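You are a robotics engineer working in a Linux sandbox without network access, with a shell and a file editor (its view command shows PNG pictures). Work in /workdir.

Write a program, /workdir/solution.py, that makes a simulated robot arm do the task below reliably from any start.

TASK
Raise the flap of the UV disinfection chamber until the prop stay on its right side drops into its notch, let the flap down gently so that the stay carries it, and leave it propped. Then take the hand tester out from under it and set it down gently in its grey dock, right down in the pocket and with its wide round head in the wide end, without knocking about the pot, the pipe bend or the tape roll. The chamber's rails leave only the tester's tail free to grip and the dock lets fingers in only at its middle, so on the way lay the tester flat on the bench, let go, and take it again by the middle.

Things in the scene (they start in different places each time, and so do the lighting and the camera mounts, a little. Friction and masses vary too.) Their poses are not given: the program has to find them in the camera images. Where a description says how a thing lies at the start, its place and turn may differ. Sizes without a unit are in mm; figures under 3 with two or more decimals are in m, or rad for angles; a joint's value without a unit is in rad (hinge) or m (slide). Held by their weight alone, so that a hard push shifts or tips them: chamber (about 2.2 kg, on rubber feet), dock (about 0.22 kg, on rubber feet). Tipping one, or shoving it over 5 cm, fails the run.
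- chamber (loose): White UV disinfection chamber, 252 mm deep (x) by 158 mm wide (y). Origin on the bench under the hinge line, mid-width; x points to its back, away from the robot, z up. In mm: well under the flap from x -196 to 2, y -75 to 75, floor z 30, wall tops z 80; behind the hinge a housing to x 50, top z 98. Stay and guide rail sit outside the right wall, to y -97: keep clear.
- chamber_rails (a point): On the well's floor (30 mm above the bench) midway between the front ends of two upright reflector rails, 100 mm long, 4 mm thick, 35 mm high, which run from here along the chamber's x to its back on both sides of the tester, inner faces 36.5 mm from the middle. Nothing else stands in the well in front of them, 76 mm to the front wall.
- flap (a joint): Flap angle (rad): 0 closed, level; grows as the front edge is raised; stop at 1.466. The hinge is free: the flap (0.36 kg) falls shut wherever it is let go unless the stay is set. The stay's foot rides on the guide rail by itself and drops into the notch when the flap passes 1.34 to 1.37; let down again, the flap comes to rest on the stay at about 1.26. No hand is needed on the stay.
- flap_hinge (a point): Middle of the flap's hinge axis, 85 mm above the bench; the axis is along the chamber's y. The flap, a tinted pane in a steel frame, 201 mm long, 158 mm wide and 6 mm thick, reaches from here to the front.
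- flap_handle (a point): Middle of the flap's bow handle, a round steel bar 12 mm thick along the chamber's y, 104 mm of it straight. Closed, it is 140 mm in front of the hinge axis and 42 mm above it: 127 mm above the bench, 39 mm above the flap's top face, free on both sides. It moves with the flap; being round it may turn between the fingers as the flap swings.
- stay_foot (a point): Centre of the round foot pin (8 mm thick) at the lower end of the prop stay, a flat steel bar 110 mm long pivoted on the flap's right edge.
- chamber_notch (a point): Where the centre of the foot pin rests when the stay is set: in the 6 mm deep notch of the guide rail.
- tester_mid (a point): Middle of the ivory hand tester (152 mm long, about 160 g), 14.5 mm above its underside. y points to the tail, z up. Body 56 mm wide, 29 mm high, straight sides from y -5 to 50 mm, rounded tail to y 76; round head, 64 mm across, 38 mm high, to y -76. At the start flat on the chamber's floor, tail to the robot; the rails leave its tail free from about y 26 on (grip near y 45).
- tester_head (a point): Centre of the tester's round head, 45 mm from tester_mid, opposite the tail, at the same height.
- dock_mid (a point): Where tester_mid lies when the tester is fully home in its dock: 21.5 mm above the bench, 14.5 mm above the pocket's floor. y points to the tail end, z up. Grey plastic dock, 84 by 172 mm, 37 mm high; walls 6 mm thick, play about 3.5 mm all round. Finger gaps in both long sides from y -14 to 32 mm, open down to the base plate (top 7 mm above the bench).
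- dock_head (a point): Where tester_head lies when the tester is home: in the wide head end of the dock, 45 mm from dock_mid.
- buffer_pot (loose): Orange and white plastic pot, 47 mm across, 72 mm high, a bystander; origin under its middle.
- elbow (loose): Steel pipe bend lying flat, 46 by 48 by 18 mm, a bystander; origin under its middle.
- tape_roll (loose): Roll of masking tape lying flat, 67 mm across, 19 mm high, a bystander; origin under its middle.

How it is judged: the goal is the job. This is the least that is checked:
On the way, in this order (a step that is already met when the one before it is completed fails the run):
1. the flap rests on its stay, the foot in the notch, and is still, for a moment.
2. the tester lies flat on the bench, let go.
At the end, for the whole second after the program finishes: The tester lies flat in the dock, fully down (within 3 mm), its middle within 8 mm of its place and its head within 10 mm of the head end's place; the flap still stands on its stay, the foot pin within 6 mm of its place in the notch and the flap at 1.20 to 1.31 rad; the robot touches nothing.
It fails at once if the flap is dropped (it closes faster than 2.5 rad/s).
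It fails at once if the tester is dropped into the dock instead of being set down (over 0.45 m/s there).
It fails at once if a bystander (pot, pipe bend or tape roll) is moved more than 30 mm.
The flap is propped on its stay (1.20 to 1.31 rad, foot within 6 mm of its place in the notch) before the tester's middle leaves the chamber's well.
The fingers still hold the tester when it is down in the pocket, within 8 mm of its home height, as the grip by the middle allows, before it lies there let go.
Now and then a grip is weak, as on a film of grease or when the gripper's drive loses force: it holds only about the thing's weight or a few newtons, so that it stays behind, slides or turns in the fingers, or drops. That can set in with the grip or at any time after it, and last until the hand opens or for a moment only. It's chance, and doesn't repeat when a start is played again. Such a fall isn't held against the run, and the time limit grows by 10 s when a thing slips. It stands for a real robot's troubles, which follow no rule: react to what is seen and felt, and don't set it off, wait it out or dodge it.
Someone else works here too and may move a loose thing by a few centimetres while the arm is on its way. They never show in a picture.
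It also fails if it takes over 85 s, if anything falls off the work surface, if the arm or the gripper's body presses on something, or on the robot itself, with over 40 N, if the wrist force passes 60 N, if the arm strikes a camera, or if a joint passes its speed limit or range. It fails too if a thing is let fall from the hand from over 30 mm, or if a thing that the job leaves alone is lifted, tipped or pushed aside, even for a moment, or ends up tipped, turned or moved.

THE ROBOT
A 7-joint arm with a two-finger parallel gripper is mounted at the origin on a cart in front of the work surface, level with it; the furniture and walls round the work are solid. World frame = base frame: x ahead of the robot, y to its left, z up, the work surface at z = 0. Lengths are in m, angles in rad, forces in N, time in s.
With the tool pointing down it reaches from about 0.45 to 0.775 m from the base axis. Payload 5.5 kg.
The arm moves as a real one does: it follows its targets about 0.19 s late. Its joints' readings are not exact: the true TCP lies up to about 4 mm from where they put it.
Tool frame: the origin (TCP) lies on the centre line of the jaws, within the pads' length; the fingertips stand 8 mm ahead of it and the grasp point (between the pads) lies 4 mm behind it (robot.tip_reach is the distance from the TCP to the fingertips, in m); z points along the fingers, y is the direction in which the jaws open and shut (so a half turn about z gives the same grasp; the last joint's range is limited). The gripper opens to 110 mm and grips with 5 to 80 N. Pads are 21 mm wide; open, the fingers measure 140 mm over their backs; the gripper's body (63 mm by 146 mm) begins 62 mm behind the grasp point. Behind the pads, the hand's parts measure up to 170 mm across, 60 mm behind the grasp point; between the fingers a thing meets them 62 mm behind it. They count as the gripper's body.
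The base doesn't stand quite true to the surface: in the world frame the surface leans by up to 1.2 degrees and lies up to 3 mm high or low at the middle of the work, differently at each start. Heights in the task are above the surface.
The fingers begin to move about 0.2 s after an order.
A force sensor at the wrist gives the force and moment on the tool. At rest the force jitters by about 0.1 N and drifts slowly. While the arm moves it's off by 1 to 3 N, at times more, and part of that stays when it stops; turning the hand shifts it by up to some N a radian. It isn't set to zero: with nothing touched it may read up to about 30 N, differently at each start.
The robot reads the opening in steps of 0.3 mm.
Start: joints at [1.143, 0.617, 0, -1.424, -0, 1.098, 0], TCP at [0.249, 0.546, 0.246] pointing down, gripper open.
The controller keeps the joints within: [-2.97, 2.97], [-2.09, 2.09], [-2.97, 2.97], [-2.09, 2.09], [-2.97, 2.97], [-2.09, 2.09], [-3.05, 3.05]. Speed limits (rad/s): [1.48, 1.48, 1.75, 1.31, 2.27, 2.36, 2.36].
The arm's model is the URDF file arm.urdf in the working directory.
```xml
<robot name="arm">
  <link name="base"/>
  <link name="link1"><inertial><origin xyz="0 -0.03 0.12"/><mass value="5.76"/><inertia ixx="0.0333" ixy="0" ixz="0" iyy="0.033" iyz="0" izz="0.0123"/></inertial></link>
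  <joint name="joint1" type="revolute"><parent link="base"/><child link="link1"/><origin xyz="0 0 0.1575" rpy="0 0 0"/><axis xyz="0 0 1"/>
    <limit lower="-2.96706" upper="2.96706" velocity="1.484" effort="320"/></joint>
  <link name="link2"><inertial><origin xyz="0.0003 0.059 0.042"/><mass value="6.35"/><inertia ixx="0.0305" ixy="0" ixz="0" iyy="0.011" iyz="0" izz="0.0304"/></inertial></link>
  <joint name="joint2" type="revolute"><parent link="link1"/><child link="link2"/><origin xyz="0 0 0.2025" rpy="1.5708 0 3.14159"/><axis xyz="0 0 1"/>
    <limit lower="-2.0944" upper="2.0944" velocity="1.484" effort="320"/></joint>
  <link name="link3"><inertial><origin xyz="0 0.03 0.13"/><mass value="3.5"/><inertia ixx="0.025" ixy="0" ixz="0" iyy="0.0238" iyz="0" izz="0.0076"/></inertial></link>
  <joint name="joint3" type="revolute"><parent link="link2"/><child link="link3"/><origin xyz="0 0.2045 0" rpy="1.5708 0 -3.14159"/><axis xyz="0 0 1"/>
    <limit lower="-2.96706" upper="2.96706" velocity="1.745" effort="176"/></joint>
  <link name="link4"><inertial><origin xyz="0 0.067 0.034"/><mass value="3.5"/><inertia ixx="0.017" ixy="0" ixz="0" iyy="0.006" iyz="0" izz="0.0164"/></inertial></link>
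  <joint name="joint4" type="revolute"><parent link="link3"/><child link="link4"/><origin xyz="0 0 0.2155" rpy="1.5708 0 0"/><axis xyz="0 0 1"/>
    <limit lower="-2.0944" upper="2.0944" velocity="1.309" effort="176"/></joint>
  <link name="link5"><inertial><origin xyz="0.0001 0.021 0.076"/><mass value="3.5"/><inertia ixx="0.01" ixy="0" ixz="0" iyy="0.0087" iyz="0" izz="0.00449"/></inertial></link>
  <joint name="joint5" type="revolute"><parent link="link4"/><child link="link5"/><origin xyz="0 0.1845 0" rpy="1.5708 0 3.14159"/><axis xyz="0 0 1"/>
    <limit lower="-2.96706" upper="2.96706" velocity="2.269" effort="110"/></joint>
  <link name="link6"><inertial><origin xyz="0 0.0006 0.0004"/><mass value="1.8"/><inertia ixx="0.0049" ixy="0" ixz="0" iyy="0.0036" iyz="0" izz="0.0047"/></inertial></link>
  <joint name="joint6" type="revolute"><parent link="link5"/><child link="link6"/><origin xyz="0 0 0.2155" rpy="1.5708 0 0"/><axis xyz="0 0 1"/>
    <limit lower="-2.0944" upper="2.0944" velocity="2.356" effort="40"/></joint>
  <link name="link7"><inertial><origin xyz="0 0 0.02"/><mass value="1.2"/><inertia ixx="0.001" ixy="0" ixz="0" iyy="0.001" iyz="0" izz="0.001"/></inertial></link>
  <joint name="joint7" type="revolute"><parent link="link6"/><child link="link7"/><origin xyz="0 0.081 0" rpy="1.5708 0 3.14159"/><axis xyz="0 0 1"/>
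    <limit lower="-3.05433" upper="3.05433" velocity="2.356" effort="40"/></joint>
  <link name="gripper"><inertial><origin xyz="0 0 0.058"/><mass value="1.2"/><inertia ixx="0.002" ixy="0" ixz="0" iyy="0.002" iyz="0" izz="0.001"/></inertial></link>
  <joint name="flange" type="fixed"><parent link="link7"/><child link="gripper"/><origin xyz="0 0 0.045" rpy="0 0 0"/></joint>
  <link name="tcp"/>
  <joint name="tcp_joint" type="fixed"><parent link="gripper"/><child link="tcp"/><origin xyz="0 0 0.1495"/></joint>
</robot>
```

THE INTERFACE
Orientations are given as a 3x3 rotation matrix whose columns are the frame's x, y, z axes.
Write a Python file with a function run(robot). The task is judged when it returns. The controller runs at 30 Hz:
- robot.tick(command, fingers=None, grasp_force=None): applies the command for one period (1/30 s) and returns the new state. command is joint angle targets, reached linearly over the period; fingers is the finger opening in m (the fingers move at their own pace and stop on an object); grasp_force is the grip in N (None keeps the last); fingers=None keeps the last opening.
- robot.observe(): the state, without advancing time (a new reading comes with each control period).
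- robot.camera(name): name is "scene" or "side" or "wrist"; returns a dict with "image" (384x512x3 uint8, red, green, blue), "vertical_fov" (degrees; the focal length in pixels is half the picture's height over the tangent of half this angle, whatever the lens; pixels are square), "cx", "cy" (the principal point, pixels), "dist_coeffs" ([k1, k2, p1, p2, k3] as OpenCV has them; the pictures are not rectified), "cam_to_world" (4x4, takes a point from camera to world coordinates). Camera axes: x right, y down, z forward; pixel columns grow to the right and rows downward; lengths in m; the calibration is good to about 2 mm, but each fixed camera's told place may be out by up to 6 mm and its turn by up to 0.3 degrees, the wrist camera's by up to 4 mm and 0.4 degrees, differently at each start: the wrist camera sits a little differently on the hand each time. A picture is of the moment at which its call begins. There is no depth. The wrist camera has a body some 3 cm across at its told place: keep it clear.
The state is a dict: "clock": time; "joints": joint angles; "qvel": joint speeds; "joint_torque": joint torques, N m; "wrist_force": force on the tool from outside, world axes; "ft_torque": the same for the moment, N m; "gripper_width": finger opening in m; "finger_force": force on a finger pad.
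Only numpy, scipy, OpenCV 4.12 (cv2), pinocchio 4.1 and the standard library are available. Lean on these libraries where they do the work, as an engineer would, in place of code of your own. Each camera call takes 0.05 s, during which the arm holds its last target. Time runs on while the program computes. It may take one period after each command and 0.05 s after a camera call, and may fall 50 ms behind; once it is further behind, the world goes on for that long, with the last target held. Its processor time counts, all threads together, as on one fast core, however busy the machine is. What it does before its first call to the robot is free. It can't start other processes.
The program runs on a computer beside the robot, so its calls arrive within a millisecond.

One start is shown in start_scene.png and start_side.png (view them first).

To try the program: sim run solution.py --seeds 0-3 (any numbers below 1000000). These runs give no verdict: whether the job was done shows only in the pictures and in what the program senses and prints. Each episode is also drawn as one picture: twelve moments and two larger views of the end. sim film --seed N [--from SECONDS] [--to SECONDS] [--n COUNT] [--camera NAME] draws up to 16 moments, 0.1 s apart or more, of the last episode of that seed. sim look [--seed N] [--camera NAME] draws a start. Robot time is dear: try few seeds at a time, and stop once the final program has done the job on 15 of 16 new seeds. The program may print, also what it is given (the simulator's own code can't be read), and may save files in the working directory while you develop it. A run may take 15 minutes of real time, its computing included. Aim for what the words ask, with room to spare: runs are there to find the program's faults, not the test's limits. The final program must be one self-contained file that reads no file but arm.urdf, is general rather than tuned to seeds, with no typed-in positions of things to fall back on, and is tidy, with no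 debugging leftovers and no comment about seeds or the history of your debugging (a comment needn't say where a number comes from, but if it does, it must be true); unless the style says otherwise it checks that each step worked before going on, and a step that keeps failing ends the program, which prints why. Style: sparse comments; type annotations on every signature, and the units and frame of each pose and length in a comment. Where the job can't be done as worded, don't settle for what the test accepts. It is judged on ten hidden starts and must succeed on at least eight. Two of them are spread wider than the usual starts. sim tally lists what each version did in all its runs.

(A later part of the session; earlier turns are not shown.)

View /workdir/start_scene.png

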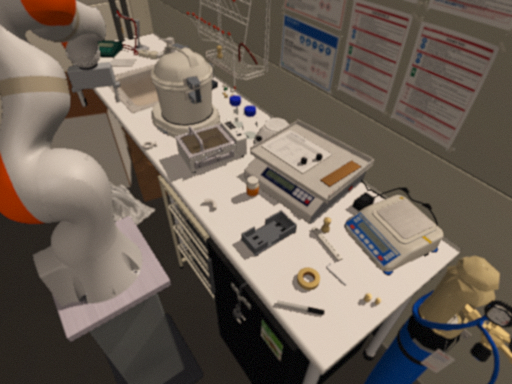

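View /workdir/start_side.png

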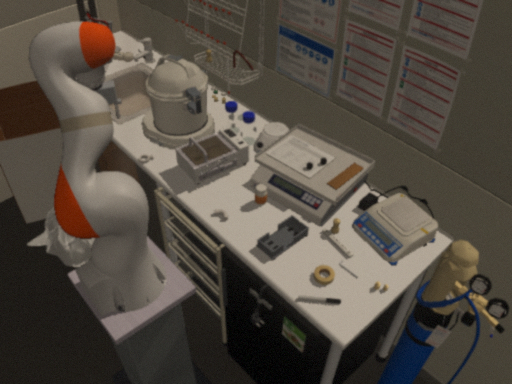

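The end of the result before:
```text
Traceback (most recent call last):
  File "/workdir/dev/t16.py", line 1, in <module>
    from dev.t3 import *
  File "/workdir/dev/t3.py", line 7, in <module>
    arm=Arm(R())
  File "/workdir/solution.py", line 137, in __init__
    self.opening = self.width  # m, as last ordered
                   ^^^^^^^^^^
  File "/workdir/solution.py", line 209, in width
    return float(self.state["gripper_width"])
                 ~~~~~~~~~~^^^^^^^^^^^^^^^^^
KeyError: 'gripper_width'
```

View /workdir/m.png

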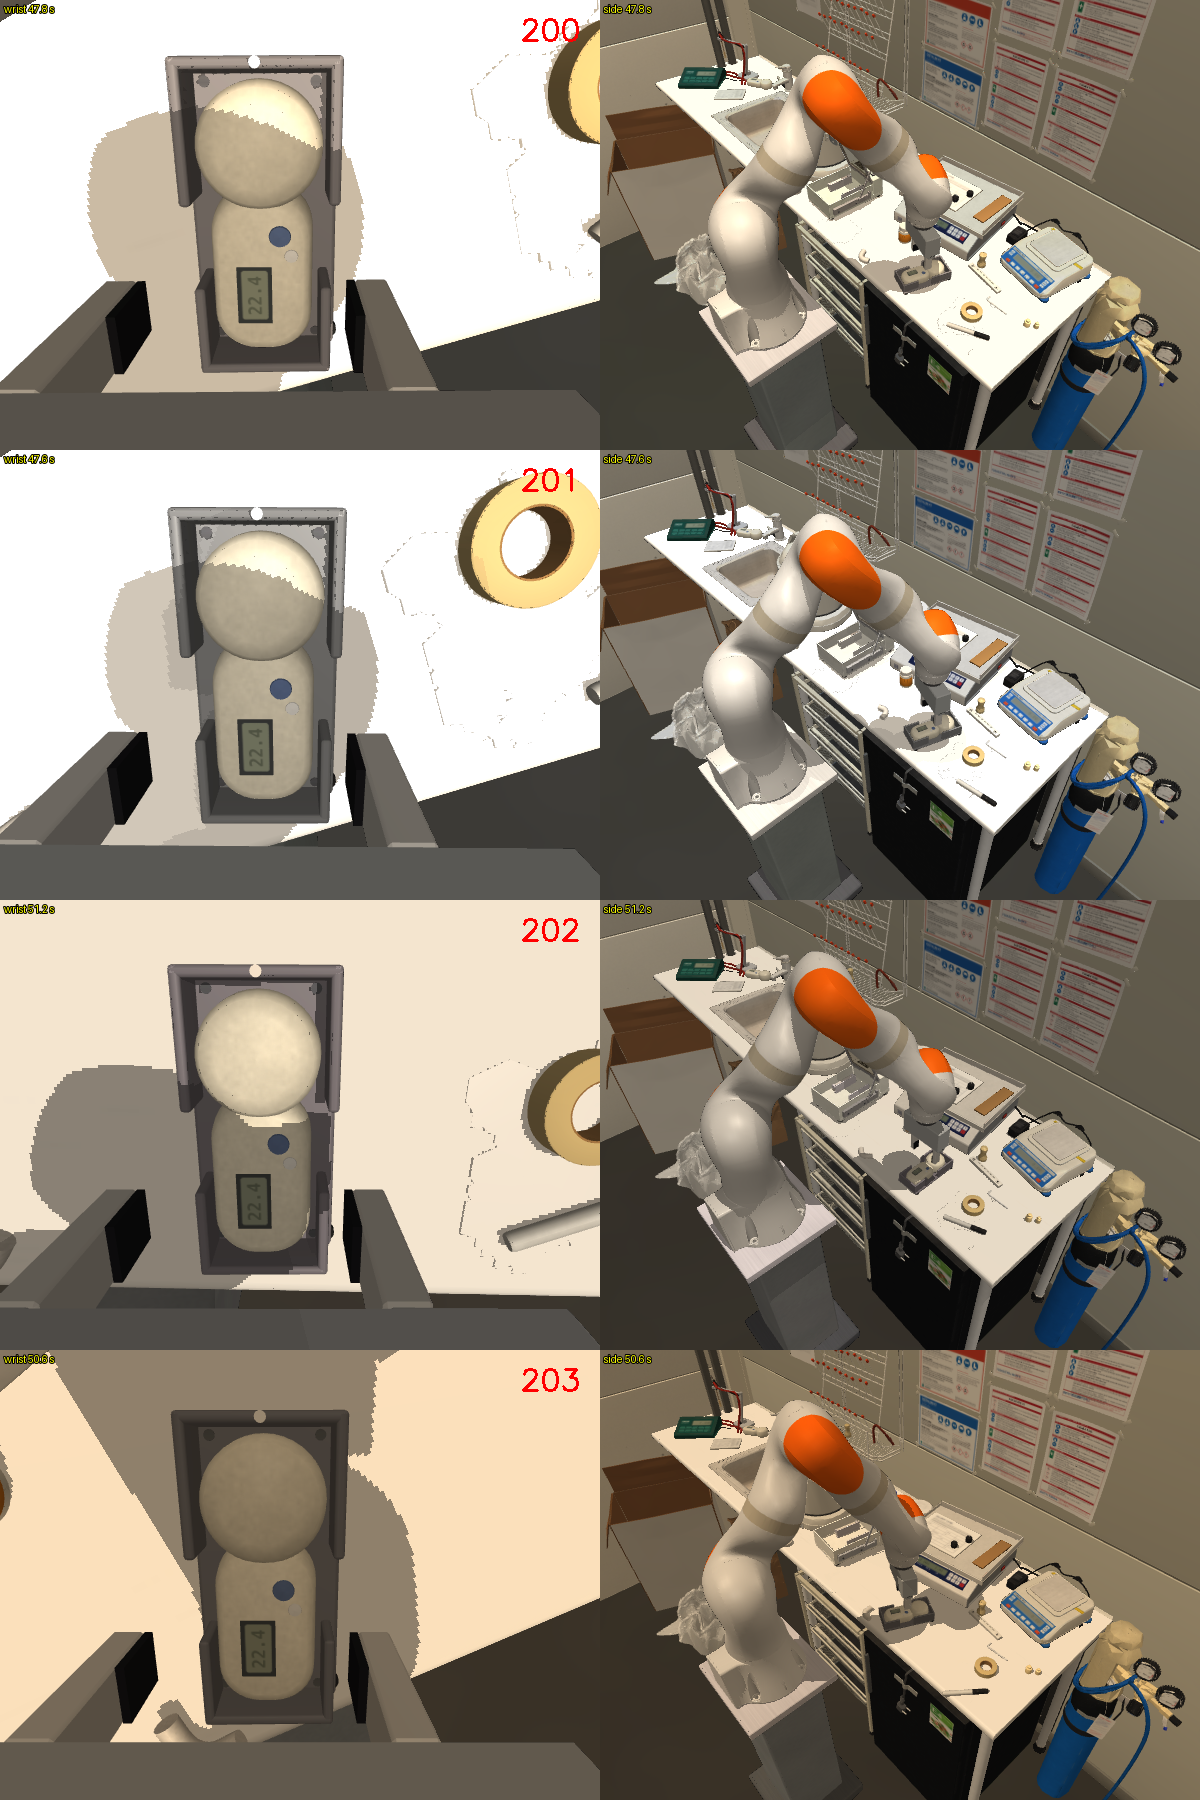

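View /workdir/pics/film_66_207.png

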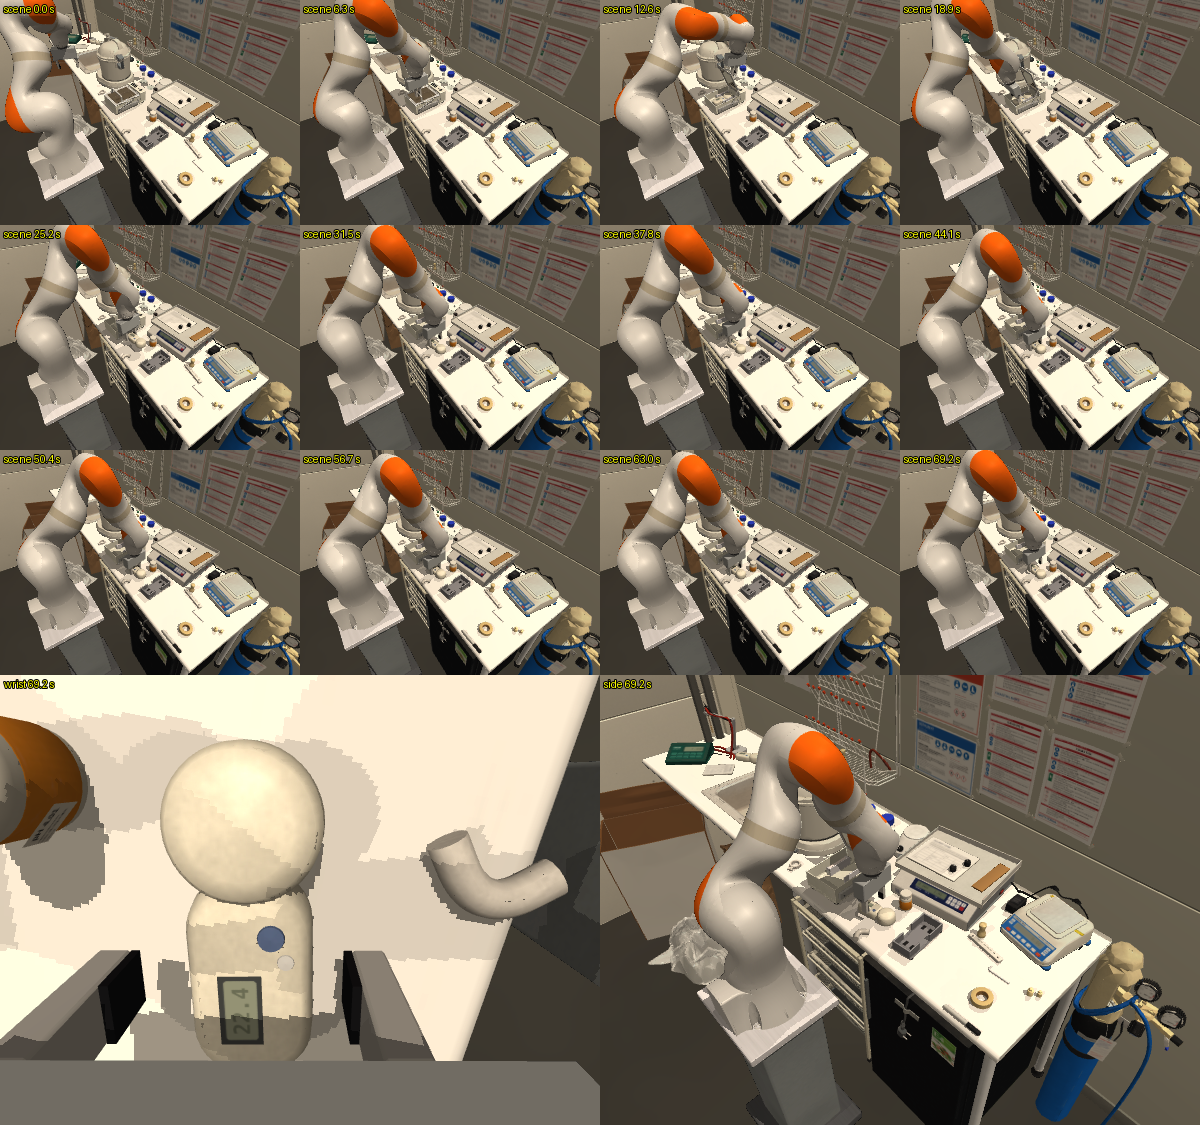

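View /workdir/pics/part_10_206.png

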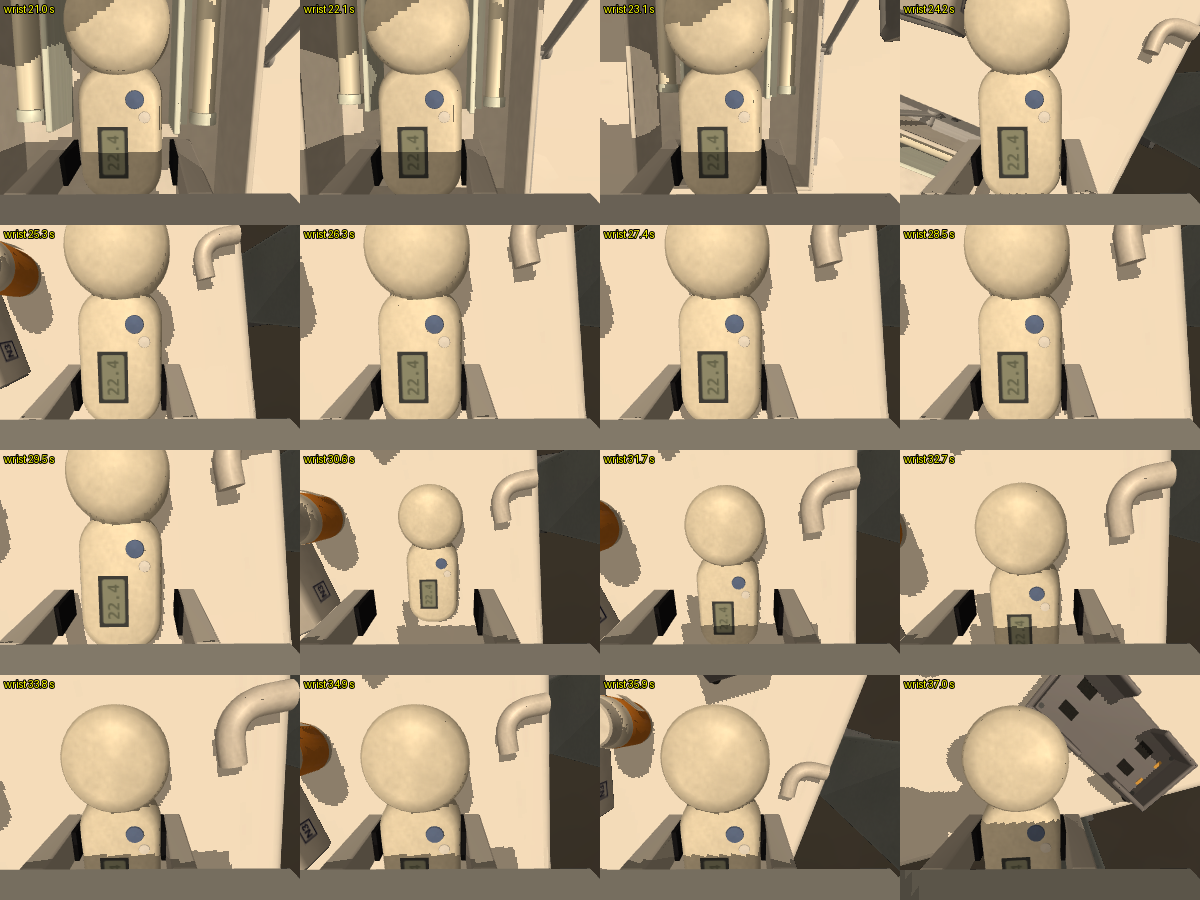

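```bash
cd /workdir && head -12 dev/t3.py; sed -i "s/wrist_force=\([^,)]*\))/wrist_force=\1),gripper_width=.11/; s/'wrist_force':/'gripper_width':.11,'wrist_force':/" dev/t3.py; sed -n 4,7p dev/t3.py; python3 -m dev.t16 2>&1 | tail -18
cat > dev/t17.py <<'E'
from dev.t3 import *
for fn in sorted(glob.glob('data/r_*.pkl'),key=os.path.getmtime)[1:]:
    o,log=pickle.load(open(fn,'rb'))
    if len(o)<20: continue
    E=mount_error(o[2],arm.fk(o[2]['state']['joints'])); out=[]
    for i,c in enumerate(o):
        if i>9 and c['name']=='wrist' and c['state']['gripper_width']<.06 and o[i-1]['state']['gripper_width']>.06:
          for k in (i,i+1,i+3,i+6):
            if k>=len(o) or o[k]['name']!='wrist' or o[k]['state']['gripper_width']>.06: continue
            p=Picture(o[k],E); H=arm.fk(o[k]['state']['joints']); T=find_tester(p,H)
            if T is None: out.append('%d:None'%k); continue
            L=inv(T)@H
            if L[0,3]>-.03: out.append('%d:%.1f/%.1f/%.2f'%(k,np.degrees(pin.log3((L@DOWN)[:3,:3])[1]),L[2,3]*1e3,fit(p,TESTER_MARKS,T,[1e-4]*6,(3,))[1]))
    print(fn,*out)
E
python3 -m dev.t17
```

```text
from solution import *
from dev.u import save,big
import pickle,glob,os,time
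np.set_printoptions(precision=4,suppress=True,linewidth=160)
class R:
    def observe(s): return dict(joints=np.zeros(7),wrist_force=np.zeros(3))
arm=Arm(R())
def show(pic,outlines,pose,f=2,im=None,col=(255,0,0)):
    if im is None: im=big(pic.rgb.astype('u1'),f)
    for o in outlines: cv2.polylines(im,[((pic.project(apply(pose,o))+.5)*f*16-8).astype('i4')],True,col,1,cv2.LINE_AA,4)
    return im
def showmap(bm,rgb,spot):
np.set_printoptions(precision=4,suppress=True,linewidth=160)
class R:
    def observe(s): return dict(joints=np.zeros(7),wrist_force=np.zeros(3),gripper_width=.11)
arm=Arm(R())
data/s_7431511.pkl [(0.71, [0.49, -0.21]), (0.54, [0.69, -0.02]), (0.51, [0.74, -0.4])]
data/s_7492026.pkl [(0.8, [0.48, -0.3]), (0.6, [0.74, -0.41]), (0.53, [0.69, -0.02])]
data/s_7811622.pkl [(0.64, [0.49, -0.19]), (0.56, [0.7, -0.01]), (0.44, [0.47, 0.2])]
data/s_7623030.pkl [(0.73, [0.45, -0.24]), (0.56, [0.74, -0.4]), (0.53, [0.69, -0.02])]
data/s_7760864.pkl [(0.73, [0.47, -0.21]), (0.59, [0.7, -0.01]), (0.55, [0.5, 0.19])]
data/s_7475934.pkl [(0.62, [0.49, -0.19]), (0.56, [0.7, -0.03]), (0.48, [0.5, 0.17])]
data/s_7560061.pkl [(0.68, [0.47, -0.16]), (0.58, [0.69, -0.02]), (0.57, [0.49, 0.2])]
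data/s_7438653.pkl [(0.66, [0.46, -0.27]), (0.54, [0.7, -0.02]), (0.51, [0.75, -0.4])]
data/s_7300344.pkl [(0.62, [0.49, -0.24]), (0.54, [0.69, -0.02]), (0.52, [0.74, -0.4])]
data/s_7388992.pkl [(0.7, [0.47, -0.3]), (0.52, [0.74, -0.4]), (0.47, [0.68, -0.02])]
data/s_7541180.pkl [(0.66, [0.49, -0.15]), (0.56, [0.7, -0.01]), (0.49, [0.74, -0.4])]
data/s_7447911.pkl [(0.76, [0.48, -0.1]), (0.58, [0.74, -0.4]), (0.55, [0.46, 0.23])]
6990 [(0.81, [0.46, -0.27]), (0.58, [0.51, 0.19]), (0.58, [0.74, -0.4])]
99009 [(0.68, [0.44, -0.17]), (0.56, [0.69, -0.02]), (0.52, [0.73, -0.4])]
4794 [(0.78, [0.48, -0.18]), (0.58, [0.73, -0.41]), (0.53, [0.68, -0.03])]
79912 [(0.72, [0.49, -0.24]), (0.56, [0.7, -0.02]), (0.55, [0.74, -0.4])]
3087 [(0.58, [0.68, -0.02]), (0.48, [0.5, -0.1]), (0.41, [0.75, -0.4])]
89211 [(0.7, [0.48, -0.15]), (0.56, [0.74, -0.41]), (0.53, [0.7, -0.03])]
data/r_92026.pkl 39:-2.3/14.1/0.56 40:-2.6/14.2/0.56 42:-2.8/14.1/0.56 45:-2.4/14.1/0.56
data/r_11622.pkl 53:-0.6/12.9/0.56 54:-0.5/12.8/0.56 56:-0.6/12.9/0.56 59:-0.7/12.8/0.56
data/r_60061.pkl 34:0.4/12.3/0.47 35:-0.9/13.3/0.47 37:-1.0/13.3/0.47 40:-0.1/12.9/0.47
data/r_60864.pkl 37:-1.6/13.8/0.53 38:-1.3/13.6/0.53 40:-1.5/13.7/0.53 43:-1.2/13.5/0.53
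data/r_38653.pkl 42:-1.8/13.7/0.56 43:-1.9/13.7/0.56 45:-1.8/13.6/0.56 48:-1.8/13.7/0.56
data/r_75934.pkl 55:-1.2/13.3/0.56 56:-1.4/13.6/0.56 58:-1.5/13.6/0.56 61:-1.5/13.5/0.56
data/r_344.pkl 38:-2.1/14.7/0.56 39:-2.2/14.8/0.56 41:-2.2/14.7/0.56 44:-2.2/14.8/0.56
data/r_41180.pkl 35:-1.5/13.8/0.53 36:-2.1/14.2/0.53 38:-1.9/14.1/0.53 41:-1.6/13.8/0.53 53:-2.2/14.2/0.53 54:-2.3/14.2/0.53 56:-2.4/14.3/0.53 59:-2.1/14.0/0.53
data/r_88992.pkl
data/r_99009.pkl 35:-2.3/14.3/0.56 36:-2.3/14.2/0.56 38:-1.8/13.8/0.56 41:-2.0/14.0/0.56
data/r_6990.pkl 42:-1.9/13.9/0.56 43:-2.0/13.8/0.56 45:-2.2/13.9/0.56 48:-2.1/13.8/0.56
data/r_4794.pkl 36:-1.2/15.3/0.59 37:-1.2/15.3/0.59 39:-6.1/17.8/0.59 43:-1.2/15.2/0.59 44:-3.3/14.7/0.56
data/r_79912.pkl 33:-1.6/13.9/0.53 34:-0.8/13.5/0.53 36:-1.8/14.2/0.53 39:-1.0/13.5/0.53
data/r_31511.pkl 35:0.4/12.1/0.50 36:-1.2/13.4/0.50 38:0.3/12.2/0.50 41:-58.6/19.7/0.74 48:0.5/12.0/0.50 49:0.2/12.0/0.50 51:-0.3/12.7/0.50 54:0.3/12.0/0.50
data/r_3087.pkl 41:-1.4/13.2/0.50 42:-1.6/13.3/0.50 44:-0.0/12.1/0.50 47:-1.5/13.2/0.50
data/r_89211.pkl 51:-1.2/13.4/0.50 52:29.7/19.3/0.38 54:12.6/11.4/0.39 57:11.9/11.7/0.38
```

View /workdir/m.png

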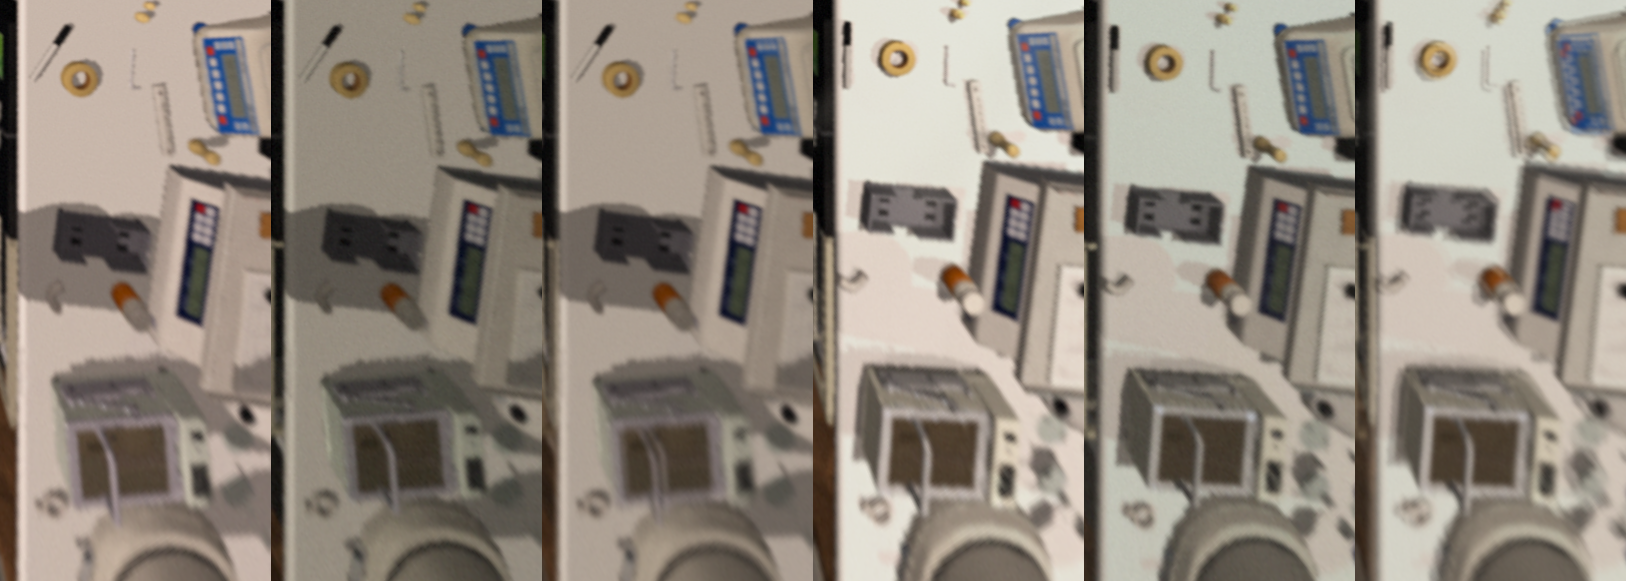

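```bash
cd /workdir && cat > dev/t18.py <<'E'
from dev.t16 import *
def evid(rgb,v):
    logs=np.log(rgb+4); ch=logs-logs.mean(2,keepdims=True); ch-=np.median(ch,axis=(0,1))
    col=cv2.dilate(norm(ch,axis=2),np.ones((v[0],v[0])))
    return np.clip((dimness(rgb)-.1)/v[1],0,1)*np.clip((v[2]-col)/.1,0,1),col
D=list(loads()); ims=[]
for v in ((1,1.0,.3),(5,.7,.35),(5,1.0,.35),(5,1.2,.35),(7,1.2,.35),(7,1.2,.28),(9,1.2,.35)):
  T=[];F=[]
  for k,ps in D:
    grid=within_reach(shift(z=.02),.005); rgb=bench_view(ps,grid); ev,col=evid(rgb,v)
    S=np.max([cv2.filter2D(ev,-1,DOCK_BODY.kernel(a,.005,.025),borderType=cv2.BORDER_REPLICATE) for a in np.radians(range(-90,90,6))],0)
    c=grid.centres(); m=(c[...,0]<.56)&(c[...,1]<0); w=np.unravel_index(np.argmax(S*m),S.shape); far=norm(c-c[w],axis=2)>.07
    T.append(S[w]); F.append(S[far].max()); wf=np.unravel_index(np.argmax(S*far),S.shape)
    if v==(7,1.2,.35): print(k,round(S[w],2),c[w][:2].round(3),round(F[-1],2),c[wf][:2].round(2),np.percentile(col[norm(c-c[w],axis=2)<.04],[50,100]).round(2)); ims.append((ev*255).astype('u1'))
  T=np.array(T);F=np.array(F); print(v,'true min',T.min().round(2),'false max',F.max().round(2),'min ratio',(T/F).min().round(2))
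cv2.imwrite('m.png',cv2.resize(np.vstack([np.hstack(ims[:9]),np.hstack(ims[9:18])]),None,fx=1.5,fy=1.5))
E
python3 -m dev.t18
```

```text
(1, 1.0, 0.3) true min 0.48 false max 0.51 min ratio 1.02
(5, 0.7, 0.35) true min 0.48 false max 0.59 min ratio 1.1
(5, 1.0, 0.35) true min 0.48 false max 0.51 min ratio 1.02
(5, 1.2, 0.35) true min 0.4 false max 0.45 min ratio 1.01
data/s_7431511.pkl 0.51 [ 0.485 -0.21 ] 0.39 [ 0.29 -0.36] [0.06 0.06]
data/s_7492026.pkl 0.59 [ 0.485 -0.3  ] 0.43 [ 0.29 -0.33] [0.06 0.09]
data/s_7811622.pkl 0.47 [ 0.495 -0.185] 0.39 [ 0.29 -0.39] [0.02 0.05]
data/s_7623030.pkl 0.56 [ 0.45 -0.24] 0.41 [0.52 0.18] [0.06 0.08]
data/s_7760864.pkl 0.51 [ 0.47  -0.215] 0.45 [0.5  0.19] [0.02 0.04]
data/s_7475934.pkl 0.42 [ 0.29  -0.385] 0.4 [ 0.49 -0.19] [0.07 0.18]
data/s_7560061.pkl 0.46 [ 0.465 -0.165] 0.46 [0.49 0.21] [0.12 0.13]
data/s_7438653.pkl 0.45 [ 0.29  -0.345] 0.44 [ 0.45 -0.28] [0.11 0.12]
data/s_7300344.pkl 0.46 [ 0.49 -0.24] 0.39 [ 0.29 -0.36] [0.06 0.07]
data/s_7388992.pkl 0.51 [ 0.465 -0.3  ] 0.38 [ 0.68 -0.02] [0.07 0.07]
data/s_7541180.pkl 0.4 [ 0.49 -0.15] 0.4 [ 0.7  -0.01] [0.04 0.05]
data/s_7447911.pkl 0.63 [ 0.48 -0.1 ] 0.4 [ 0.29 -0.37] [0.04 0.07]
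6990 0.61 [ 0.46  -0.275] 0.45 [0.52 0.19] [0.05 0.06]
99009 0.53 [ 0.44  -0.175] 0.41 [0.52 0.21] [0.04 0.05]
4794 0.6 [ 0.48 -0.18] 0.36 [ 0.29 -0.36] [0.05 0.06]
79912 0.51 [ 0.49  -0.245] 0.44 [ 0.29 -0.37] [0.03 0.04]
3087 0.57 [ 0.49 -0.1 ] 0.31 [ 0.29 -0.29] [0.11 0.12]
89211 0.48 [ 0.475 -0.155] 0.39 [ 0.29 -0.37] [0.06 0.06]
(7, 1.2, 0.35) true min 0.4 false max 0.46 min ratio 1.01
(7, 1.2, 0.28) true min 0.4 false max 0.46 min ratio 1.04
(9, 1.2, 0.35) true min 0.4 false max 0.47 min ratio 0.94
```

```bash
cd /workdir && cat > dev/t18.py <<'E'
from dev.t16 import *
def evid(rgb,v,grid,C):
    logs=np.log(rgb+4); ch=logs-logs.mean(2,keepdims=True); ch-=np.median(ch,axis=(0,1))
    col=cv2.dilate(norm(ch,axis=2),np.ones((v[0],v[0])))
    ev=standout(darkness(rgb),v[3],v[1])*(col<v[2])
    if v[4]: ev=ev*(1-grid.draw(apply(C,CHAMBER_OUTLINE)))
    return ev.astype('f4'),col
D=[(k,ps,spot_chamber(ps)) for k,ps in loads()]; ims=[]; best=(7,.5,.18,29,1)
for v in ((1,.6,9,29,0),(5,.6,.2,29,0),(5,.6,.2,29,1),(5,.5,.18,25,1),best,(7,.4,.18,29,1),(7,.6,.18,33,1),(7,.5,.22,33,1),(9,.5,.22,29,1),(7,.5,.15,29,1)):
  T=[];F=[]
  for k,ps,C in D:
    grid=within_reach(shift(z=.02),.005); rgb=bench_view(ps,grid); ev,col=evid(rgb,v,grid,C)
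    S=np.max([cv2.filter2D(ev,-1,DOCK_BODY.kernel(a,.005,.025),borderType=cv2.BORDER_REPLICATE) for a in np.radians(range(-90,90,6))],0)
    c=grid.centres(); m=(c[...,0]<.56)&(c[...,1]<0)&(c[...,0]>.4); w=np.unravel_index(np.argmax(S*m),S.shape); far=norm(c-c[w],axis=2)>.07
    T.append(S[w]); F.append(S[far].max()); wf=np.unravel_index(np.argmax(S*far),S.shape)
    if v==best: print(k,round(S[w],2),c[w][:2].round(3),round(F[-1],2),c[wf][:2].round(2),np.percentile(col[norm(c-c[w],axis=2)<.04],[50,100]).round(2)); ims.append((ev*255).astype('u1'))
  T=np.array(T);F=np.array(F); print(v,'true min',T.min().round(2),'false max',F.max().round(2),'min ratio',(T/F).min().round(2))
cv2.imwrite('m.png',cv2.resize(np.vstack([np.hstack(ims[:9]),np.hstack(ims[9:18])]),None,fx=1.5,fy=1.5))
E
python3 -m dev.t18
```

```text
(1, 0.6, 9, 29, 0) true min 0.64 false max 0.66 min ratio 1.0
(5, 0.6, 0.2, 29, 0) true min 0.61 false max 0.6 min ratio 1.13
(5, 0.6, 0.2, 29, 1) true min 0.61 false max 0.51 min ratio 1.29
(5, 0.5, 0.18, 25, 1) true min 0.57 false max 0.51 min ratio 1.14
data/s_7431511.pkl 0.75 [ 0.485 -0.215] 0.45 [ 0.29 -0.32] [0.06 0.06]
data/s_7492026.pkl 0.75 [ 0.48 -0.3 ] 0.45 [0.3  0.05] [0.06 0.09]
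data/s_7811622.pkl 0.58 [ 0.495 -0.195] 0.48 [ 0.79 -0.23] [0.02 0.05]
data/s_7623030.pkl 0.74 [ 0.45 -0.24] 0.46 [ 0.29 -0.36] [0.06 0.08]
data/s_7760864.pkl 0.77 [ 0.47  -0.215] 0.47 [0.6  0.45] [0.02 0.04]
data/s_7475934.pkl 0.65 [ 0.49 -0.19] 0.46 [ 0.29 -0.34] [0.07 0.08]
data/s_7560061.pkl 0.64 [ 0.47  -0.165] 0.45 [ 0.29 -0.34] [0.12 0.13]
data/s_7438653.pkl 0.78 [ 0.455 -0.275] 0.44 [ 0.3  -0.32] [0.02 0.04]
data/s_7300344.pkl 0.62 [ 0.49  -0.245] 0.43 [ 0.29 -0.32] [0.06 0.07]
data/s_7388992.pkl 0.76 [ 0.475 -0.29 ] 0.51 [ 0.42 -0.33] [0.07 0.09]
data/s_7541180.pkl 0.74 [ 0.49 -0.15] 0.46 [ 0.29 -0.32] [0.04 0.05]
data/s_7447911.pkl 0.68 [ 0.48 -0.1 ] 0.46 [ 0.29 -0.34] [0.04 0.07]
6990 0.79 [ 0.46  -0.275] 0.44 [ 0.29 -0.08] [0.05 0.06]
99009 0.55 [ 0.45  -0.185] 0.48 [ 0.29 -0.36] [0.04 0.05]
4794 0.73 [ 0.48 -0.18] 0.46 [ 0.55 -0.17] [0.05 0.06]
79912 0.73 [ 0.485 -0.245] 0.47 [ 0.29 -0.34] [0.03 0.04]
3087 0.62 [ 0.485 -0.105] 0.45 [0.29 0.11] [0.11 0.12]
89211 0.67 [ 0.48  -0.155] 0.42 [ 0.3  -0.33] [0.06 0.06]
(7, 0.5, 0.18, 29, 1) true min 0.55 false max 0.51 min ratio 1.14
(7, 0.4, 0.18, 29, 1) true min 0.55 false max 0.53 min ratio 1.13
(7, 0.6, 0.18, 33, 1) true min 0.56 false max 0.5 min ratio 1.17
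(7, 0.5, 0.22, 33, 1) true min 0.59 false max 0.61 min ratio 1.06
(9, 0.5, 0.22, 29, 1) true min 0.59 false max 0.61 min ratio 1.15
(7, 0.5, 0.15, 29, 1) true min 0.55 false max 0.57 min ratio 1.01
```

```bash
cd /workdir && cat > dev/t18.py <<'E'
from dev.t16 import *
import sys
def score(rgb,grid,v):
    logs=np.log(rgb+4); ch=logs-logs.mean(2,keepdims=True); ch-=np.median(ch,axis=(0,1)); col=norm(ch,axis=2)
    dk=np.clip(dimness(rgb),0,v['cap']).astype('f4'); out=[]
    for a in np.radians(range(-90,90,6)):
        def mean(im,x,y,l,w):
            m=stamp([rectangle(x,y,0,l,w)],a,.005).astype('f4'); return cv2.filter2D(im,-1,m/m.sum(),borderType=cv2.BORDER_REPLICATE)
        ins=mean(dk,0,0,.172,.084)-v['cw']*mean(col,0,0,.172,.084)
        if v['sw']: ins-=v['sw']*np.sqrt(np.maximum(mean(dk*dk,0,0,.16,.07)-mean(dk,0,0,.16,.07)**2,0))
        sides=np.sort([mean(dk,*r) for r in ((0,.062,.172,.02),(0,-.062,.172,.02),(.106,0,.02,.084),(-.106,0,.02,.084))],0)
        out.append(ins-np.tensordot(v['w'],sides,1))
    return np.max(out,0),np.argmax(out,0)*6-90
D=[(k,ps,spot_chamber(ps)) for k,ps in loads()]
B=dict(cap=1.6,cw=3,sw=0,w=(.1,.2,.35,.35))
for v in (B,dict(B,cw=0),dict(B,cw=5),dict(B,sw=1),dict(B,sw=.5),dict(B,w=(0,0,.5,.5)),dict(B,w=(0,0,0,1)),dict(B,w=(.25,)*4),dict(B,cap=1.2),dict(B,cap=3)):
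  T=[];F=[]
  for k,ps,C in D:
    grid=within_reach(shift(z=.02),.005); rgb=bench_view(ps,grid); S,A=score(rgb,grid,v)
    c=grid.centres(); m=(c[...,0]<.56)&(c[...,1]<0)&(c[...,0]>.4); w=np.unravel_index(np.argmax(S+9*m),S.shape); far=(norm(c-c[w],axis=2)>.07)
    far&=cv2.dilate(grid.draw(apply(C,CHAMBER_OUTLINE)),np.ones((9,9)))==0
    T.append(S[w]); F.append(S[far].max()); wf=np.unravel_index(np.argmax(S+9*far),S.shape)
    if v is B: print(k,round(S[w],2),c[w][:2].round(3),A[w],round(F[-1],2),c[wf][:2].round(2))
  T=np.array(T);F=np.array(F); print(v,'true min',T.min().round(2),'false max',F.max().round(2),'min diff',(T-F).min().round(2),'mean/sd',((T-F).mean()/(T-F).std()).round(1))
E
python3 -m dev.t18
```

```text
data/s_7431511.pkl 0.65 [ 0.485 -0.21 ] -6 0.24 [ 0.54 -0.25]
data/s_7492026.pkl 0.7 [ 0.485 -0.295] 0 0.28 [ 0.54 -0.25]
data/s_7811622.pkl 0.69 [ 0.495 -0.185] -24 0.39 [ 0.55 -0.23]
data/s_7623030.pkl 0.69 [ 0.45 -0.24] 6 0.35 [ 0.52 -0.21]
data/s_7760864.pkl 0.65 [ 0.465 -0.22 ] 24 0.31 [ 0.52 -0.16]
data/s_7475934.pkl 0.45 [ 0.49 -0.19] -12 0.25 [ 0.29 -0.21]
data/s_7560061.pkl 0.5 [ 0.465 -0.165] -18 0.22 [ 0.52 -0.21]
data/s_7438653.pkl 0.57 [ 0.45  -0.275] 30 0.29 [ 0.5  -0.22]
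data/s_7300344.pkl 0.55 [ 0.49 -0.24] -30 0.23 [ 0.53 -0.3 ]
data/s_7388992.pkl 0.43 [ 0.465 -0.3  ] 42 0.28 [ 0.51 -0.24]
data/s_7541180.pkl 0.52 [ 0.495 -0.145] -12 0.24 [ 0.7  -0.01]
data/s_7447911.pkl 0.87 [ 0.48 -0.1 ] 6 0.35 [ 0.42 -0.07]
6990 0.8 [ 0.46  -0.275] 18 0.34 [ 0.51 -0.22]
99009 0.65 [ 0.44  -0.175] -24 0.24 [ 0.4  -0.12]
4794 0.76 [ 0.48 -0.18] 6 0.29 [ 0.42 -0.22]
79912 0.71 [ 0.49  -0.245] 18 0.32 [ 0.54 -0.19]
3087 0.51 [ 0.49 -0.1 ] 6 0.28 [ 0.83 -0.25]
89211 0.55 [ 0.475 -0.155] 6 0.27 [ 0.69 -0.01]
{'cap': 1.6, 'cw': 3, 'sw': 0, 'w': (0.1, 0.2, 0.35, 0.35)} true min 0.43 false max 0.39 min diff 0.15 mean/sd 3.5
{'cap': 1.6, 'cw': 0, 'sw': 0, 'w': (0.1, 0.2, 0.35, 0.35)} true min 0.58 false max 0.58 min diff 0.11 mean/sd 2.8
{'cap': 1.6, 'cw': 5, 'sw': 0, 'w': (0.1, 0.2, 0.35, 0.35)} true min 0.29 false max 0.36 min diff 0.1 mean/sd 2.9
{'cap': 1.6, 'cw': 3, 'sw': 1, 'w': (0.1, 0.2, 0.35, 0.35)} true min 0.15 false max 0.06 min diff 0.17 mean/sd 3.4
{'cap': 1.6, 'cw': 3, 'sw': 0.5, 'w': (0.1, 0.2, 0.35, 0.35)} true min 0.29 false max 0.13 min diff 0.17 mean/sd 3.6
{'cap': 1.6, 'cw': 3, 'sw': 0, 'w': (0, 0, 0.5, 0.5)} true min 0.35 false max 0.35 min diff 0.11 mean/sd 3.5
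{'cap': 1.6, 'cw': 3, 'sw': 0, 'w': (0, 0, 0, 1)} true min 0.33 false max 0.28 min diff 0.12 mean/sd 3.9
{'cap': 1.6, 'cw': 3, 'sw': 0, 'w': (0.25, 0.25, 0.25, 0.25)} true min 0.46 false max 0.44 min diff 0.03 mean/sd 2.4
{'cap': 1.2, 'cw': 3, 'sw': 0, 'w': (0.1, 0.2, 0.35, 0.35)} true min 0.42 false max 0.34 min diff 0.14 mean/sd 4.0
{'cap': 3, 'cw': 3, 'sw': 0, 'w': (0.1, 0.2, 0.35, 0.35)} true min 0.43 false max 0.46 min diff 0.12 mean/sd 2.4
```

```bash
cd /workdir && grep -l "s_%" dev/*.py *.py 2>/dev/null; cat > dev/snap.py <<'E'
import pickle
def run(robot):
    s={n:robot.camera(n) for n in ('scene','side')}
    pickle.dump(s,open('data/s_%d.pkl'%int(abs(s['scene']['cam_to_world'][1][3])*1e7),'wb'))
E
sim run dev/snap.py --seeds 300-319 | tail -1
sed -i 's/axis=2)>.07)/axis=2)>.12)/; s/^    far&=/    if v.get("mask"): far\&=/; s/^B=.*/B=dict(cap=1.6,cw=3,sw=.5,w=(.1,.2,.35,.35))/; s/^for v in (B.*/for v in (B,dict(B,mask=1),dict(B,cw=1.5),dict(B,cw=2,sw=0),dict(B,cw=2,sw=0,mask=1),dict(B,cw=2,sw=0,w=(0,0,.5,.5)),dict(B,cw=2,sw=0,w=(0,0,0,1)),dict(B,cw=2,sw=1),dict(B,cw=2,w=(0,0,0,1)),dict(B,cw=2,w=(0,0,.5,.5)),dict(B,cw=2,w=(.25,)*4),dict(B,cw=2,cap=1.2),dict(B,cw=2,cap=3)):/' dev/t18.py; python3 -m dev.t18
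```

```text
dev/p2.py
20 run
data/s_7431511.pkl 0.52 [ 0.485 -0.215] 0 0.02 [ 0.69 -0.02]
data/s_7492026.pkl 0.58 [ 0.485 -0.3  ] 0 0.13 [0.53 0.2 ]
data/s_7811622.pkl 0.52 [ 0.495 -0.185] -24 0.12 [0.5 0.2]
data/s_7623030.pkl 0.54 [ 0.45 -0.24] 6 0.24 [0.52 0.18]
data/s_7760864.pkl 0.53 [ 0.465 -0.22 ] 24 0.2 [0.5  0.19]
data/s_7475934.pkl 0.35 [ 0.49 -0.19] -12 0.05 [ 0.29 -0.21]
data/s_7560061.pkl 0.33 [ 0.465 -0.165] -18 -0.03 [ 0.7  -0.02]
data/s_7438653.pkl 0.45 [ 0.45  -0.275] 30 0.05 [ 0.7  -0.01]
data/s_7300344.pkl 0.4 [ 0.49 -0.24] -30 0.12 [0.47 0.26]
data/s_7388992.pkl 0.29 [ 0.46 -0.3 ] 30 0.14 [0.4  0.21]
data/s_7541180.pkl 0.45 [ 0.49  -0.145] -12 0.1 [ 0.7  -0.01]
data/s_7447911.pkl 0.73 [ 0.48 -0.1 ] 6 0.13 [0.46 0.23]
data/s_7755008.pkl 0.57 [ 0.495 -0.185] 18 0.06 [0.45 0.2 ]
data/s_7594346.pkl 0.04 [ 0.48 -0.12] 30 -0.08 [0.74 0.19]
data/s_7614115.pkl 0.39 [ 0.465 -0.205] 18 0.17 [0.42 0.28]
data/s_7478400.pkl 0.52 [ 0.47  -0.235] -30 0.19 [0.46 0.25]
data/s_7696408.pkl 0.51 [ 0.465 -0.245] -36 0.14 [0.43 0.23]
data/s_7817881.pkl 0.47 [ 0.465 -0.265] -18 0.13 [0.5  0.17]
data/s_7858165.pkl 0.64 [ 0.465 -0.235] 18 0.03 [ 0.68 -0.02]
data/s_7593240.pkl 0.52 [ 0.46 -0.15] 24 0.18 [0.46 0.22]
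data/s_7414123.pkl 0.62 [ 0.5   -0.255] -6 -0.03 [0.75 0.2 ]
data/s_7796431.pkl 0.61 [ 0.495 -0.225] 18 0.15 [0.54 0.19]
data/s_7521416.pkl 0.56 [ 0.485 -0.265] 0 0.07 [ 0.68 -0.03]
data/s_7305376.pkl 0.45 [ 0.45  -0.105] -6 0.13 [ 0.29 -0.2 ]
data/s_7248436.pkl 0.6 [ 0.49  -0.165] -12 0.28 [0.47 0.24]
data/s_7627354.pkl 0.59 [ 0.455 -0.245] -18 0.17 [0.5  0.21]
data/s_7663620.pkl 0.56 [ 0.475 -0.24 ] 18 0.07 [ 0.7  -0.02]
data/s_7479155.pkl 0.52 [ 0.45  -0.285] 18 0.19 [0.52 0.22]
data/s_7362753.pkl 0.53 [ 0.44  -0.165] 6 0.08 [0.49 0.19]
data/s_7556909.pkl 0.37 [ 0.49 -0.28] -36 -0.03 [ 0.7  -0.03]
data/s_7628703.pkl 0.58 [ 0.485 -0.255] -24 0.16 [0.5 0.2]
data/s_7668827.pkl 0.4 [ 0.465 -0.19 ] 24 0.19 [0.5  0.18]
6990 0.66 [ 0.46  -0.275] 18 0.2 [0.52 0.19]
99009 0.51 [ 0.44  -0.175] -24 0.15 [0.52 0.21]
4794 0.63 [ 0.48 -0.18] 6 0.15 [0.5  0.22]
79912 0.58 [ 0.49  -0.245] 18 0.14 [0.49 0.22]
3087 0.42 [ 0.49 -0.1 ] 6 0.11 [0.82 0.44]
89211 0.44 [ 0.475 -0.155] 6 0.11 [ 0.69 -0.02]
{'cap': 1.6, 'cw': 3, 'sw': 0.5, 'w': (0.1, 0.2, 0.35, 0.35)} true min 0.04 false max 0.28 min diff 0.12 mean/sd 3.4
{'cap': 1.6, 'cw': 3, 'sw': 0.5, 'w': (0.1, 0.2, 0.35, 0.35), 'mask': 1} true min 0.04 false max 0.13 min diff 0.12 mean/sd 3.6
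{'cap': 1.6, 'cw': 1.5, 'sw': 0.5, 'w': (0.1, 0.2, 0.35, 0.35)} true min 0.26 false max 0.3 min diff 0.13 mean/sd 3.6
{'cap': 1.6, 'cw': 2, 'sw': 0, 'w': (0.1, 0.2, 0.35, 0.35)} true min 0.34 false max 0.4 min diff 0.1 mean/sd 3.5
{'cap': 1.6, 'cw': 2, 'sw': 0, 'w': (0.1, 0.2, 0.35, 0.35), 'mask': 1} true min 0.34 false max 0.37 min diff 0.1 mean/sd 3.5
{'cap': 1.6, 'cw': 2, 'sw': 0, 'w': (0, 0, 0.5, 0.5)} true min 0.29 false max 0.31 min diff 0.1 mean/sd 3.5
{'cap': 1.6, 'cw': 2, 'sw': 0, 'w': (0, 0, 0, 1)} true min 0.26 false max 0.25 min diff 0.12 mean/sd 3.3
{'cap': 1.6, 'cw': 2, 'sw': 1, 'w': (0.1, 0.2, 0.35, 0.35)} true min 0.04 false max 0.21 min diff 0.1 mean/sd 3.1
{'cap': 1.6, 'cw': 2, 'sw': 0.5, 'w': (0, 0, 0, 1)} true min 0.11 false max 0.13 min diff 0.12 mean/sd 3.5
{'cap': 1.6, 'cw': 2, 'sw': 0.5, 'w': (0, 0, 0.5, 0.5)} true min 0.15 false max 0.17 min diff 0.14 mean/sd 3.7
{'cap': 1.6, 'cw': 2, 'sw': 0.5, 'w': (0.25, 0.25, 0.25, 0.25)} true min 0.24 false max 0.4 min diff 0.09 mean/sd 2.7
{'cap': 1.2, 'cw': 2, 'sw': 0.5, 'w': (0.1, 0.2, 0.35, 0.35)} true min 0.18 false max 0.29 min diff 0.15 mean/sd 3.7
{'cap': 3, 'cw': 2, 'sw': 0.5, 'w': (0.1, 0.2, 0.35, 0.35)} true min 0.19 false max 0.29 min diff 0.14 mean/sd 3.7
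```

```bash
cd /workdir && cat > dev/t19.py <<'E'
from dev.t16 import *
def feats(rgb):
    v=np.dstack([np.clip(dimness(rgb),0,1.3),warmth(rgb)]).astype('f4'); out=[]
    for a in np.radians(range(-90,90,6)):
        def mean(im,x,y,l,w):
            m=stamp([rectangle(x,y,0,l,w)],a,.005).astype('f4'); return cv2.filter2D(im,-1,m/m.sum(),borderType=cv2.BORDER_REPLICATE)
        ins=mean(v,0,0,.172,.084); sd=np.sqrt(np.maximum(mean(v*v,0,0,.172,.084)-ins**2,0))
        sides=np.array([mean(v,*r) for r in ((0,.062,.172,.02),(0,-.062,.172,.02),(.106,0,.02,.084),(-.106,0,.02,.084))])
        s=np.sort(sides[...,0],0)
        out.append([ins[...,0]-s[2:].mean(0),ins[...,0]-s.mean(0),ins[...,0]-s[3],sd[...,0],sd[...,1],np.abs(ins[...,1]-sides[...,1].mean(0))])
    return np.array(out,'f4')
grid=within_reach(shift(z=.02),.005); c=grid.centres(); m=(c[...,0]<.56)&(c[...,1]<0)&(c[...,0]>.4)
D=[(k,feats(bench_view(ps,grid)),spot_chamber(ps)) for k,ps in loads()]
for v in ((1,0,0,0,0,0),(1,0,0,.5,0,0),(1,0,0,0,2,0),(1,0,0,.5,1,0),(1,0,0,.5,2,0),(1,0,0,.5,3,0),(1,0,0,.3,2,0),(1,0,0,0,3,0),(1,0,0,.5,2,1),(0,1,0,.5,2,0),(0,0,1,.5,2,0),(0,0,1,0,2,0),(.5,.5,0,.5,2,0),(0,1,0,0,3,0)):
  R=[]
  for k,f,C in D:
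    S=np.tensordot(np.array(v)*[1,1,1,-1,-1,-1],f,(0,1)).max(0); w=np.unravel_index(np.argmax(S+9*m),S.shape); far=norm(c-c[w],axis=2)>.12
    far2=far&(cv2.dilate(grid.draw(apply(C,CHAMBER_OUTLINE)),np.ones((9,9)))==0)
    R.append((S[w],S[far].max(),S[far2].max()))
  R=np.array(R); print(v,'true min %.2f'%R[:,0].min(),*['| false max %.2f min diff %.2f z %.1f'%(R[:,i].max(),(d:=R[:,0]-R[:,i]).min(),d.mean()/d.std()) for i in (1,2)])
# chamber margins
out=[]
for k,ps in loads():
    g=within_reach(shift(z=PANE_HEIGHT),.005); rgb=bench_view(ps,g); ev=np.minimum(standout(warmth(rgb),41,.45),standout(darkness(rgb),41,.6))
    S=np.max([cv2.filter2D(ev,-1,PANE.kernel(a,.005,.015),borderType=cv2.BORDER_REPLICATE) for a in np.radians(range(-36,37,4))],0)
    w=np.unravel_index(np.argmax(S),S.shape); cc=g.centres(); far=norm(cc-cc[w],axis=2)>.12; out.append('%.2f/%.2f(%.2f,%.2f)'%(S[w],S[far].max(),*cc[w][:2]))
print(*out)
E
python3 -m dev.t19
```

```text
(1, 0, 0, 0, 0, 0) true min 0.50 | false max 0.51 min diff 0.09 z 3.0 | false max 0.51 min diff 0.09 z 3.0
(1, 0, 0, 0.5, 0, 0) true min 0.33 | false max 0.34 min diff 0.09 z 2.9 | false max 0.34 min diff 0.09 z 2.9
(1, 0, 0, 0, 2, 0) true min 0.42 | false max 0.33 min diff 0.24 z 4.1 | false max 0.22 min diff 0.24 z 4.3
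(1, 0, 0, 0.5, 1, 0) true min 0.30 | false max 0.21 min diff 0.16 z 3.5 | false max 0.17 min diff 0.16 z 3.6
(1, 0, 0, 0.5, 2, 0) true min 0.26 | false max 0.18 min diff 0.19 z 3.7 | false max 0.15 min diff 0.19 z 3.9
(1, 0, 0, 0.5, 3, 0) true min 0.19 | false max 0.16 min diff 0.17 z 3.5 | false max 0.14 min diff 0.17 z 3.6
(1, 0, 0, 0.3, 2, 0) true min 0.32 | false max 0.24 min diff 0.22 z 3.9 | false max 0.17 min diff 0.22 z 4.2
(1, 0, 0, 0, 3, 0) true min 0.34 | false max 0.30 min diff 0.23 z 4.0 | false max 0.20 min diff 0.27 z 4.5
(1, 0, 0, 0.5, 2, 1) true min 0.06 | false max 0.16 min diff 0.07 z 3.1 | false max 0.12 min diff 0.07 z 3.2
(0, 1, 0, 0.5, 2, 0) true min 0.37 | false max 0.44 min diff 0.06 z 2.5 | false max 0.32 min diff 0.18 z 3.3
(0, 0, 1, 0.5, 2, 0) true min 0.22 | false max 0.15 min diff 0.18 z 3.5 | false max 0.08 min diff 0.18 z 4.0
(0, 0, 1, 0, 2, 0) true min 0.37 | false max 0.27 min diff 0.19 z 3.8 | false max 0.19 min diff 0.19 z 4.0
(0.5, 0.5, 0, 0.5, 2, 0) true min 0.31 | false max 0.29 min diff 0.17 z 3.3 | false max 0.23 min diff 0.22 z 3.9
(0, 1, 0, 0, 3, 0) true min 0.46 | false max 0.52 min diff 0.11 z 2.8 | false max 0.39 min diff 0.20 z 3.7
0.50/0.23(0.62,0.24) 0.57/0.23(0.66,0.27) 0.52/0.32(0.64,0.26) 0.52/0.23(0.65,0.24) 0.54/0.19(0.62,0.25) 0.53/0.22(0.61,0.23) 0.64/0.30(0.60,0.25) 0.50/0.26(0.59,0.26) 0.53/0.24(0.65,0.29) 0.39/0.25(0.61,0.25) 0.46/0.22(0.60,0.27) 0.51/0.23(0.58,0.29) 0.42/0.22(0.57,0.26) 0.60/0.31(0.58,0.30) 0.54/0.27(0.63,0.31) 0.54/0.21(0.61,0.29) 0.44/0.20(0.61,0.25) 0.38/0.19(0.62,0.24) 0.50/0.26(0.64,0.29) 0.51/0.19(0.58,0.29) 0.51/0.32(0.62,0.31) 0.59/0.24(0.67,0.24) 0.42/0.25(0.58,0.28) 0.42/0.18(0.61,0.30) 0.52/0.26(0.58,0.28) 0.58/0.20(0.61,0.27) 0.51/0.24(0.66,0.27) 0.56/0.26(0.63,0.31) 0.53/0.23(0.58,0.23) 0.48/0.26(0.64,0.28) 0.42/0.22(0.62,0.25) 0.51/0.26(0.61,0.25) 0.61/0.21(0.64,0.23) 0.47/0.20(0.64,0.27) 0.53/0.19(0.62,0.27) 0.47/0.20(0.61,0.27) 0.50/0.22(0.60,0.25) 0.46/0.18(0.59,0.26)
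```

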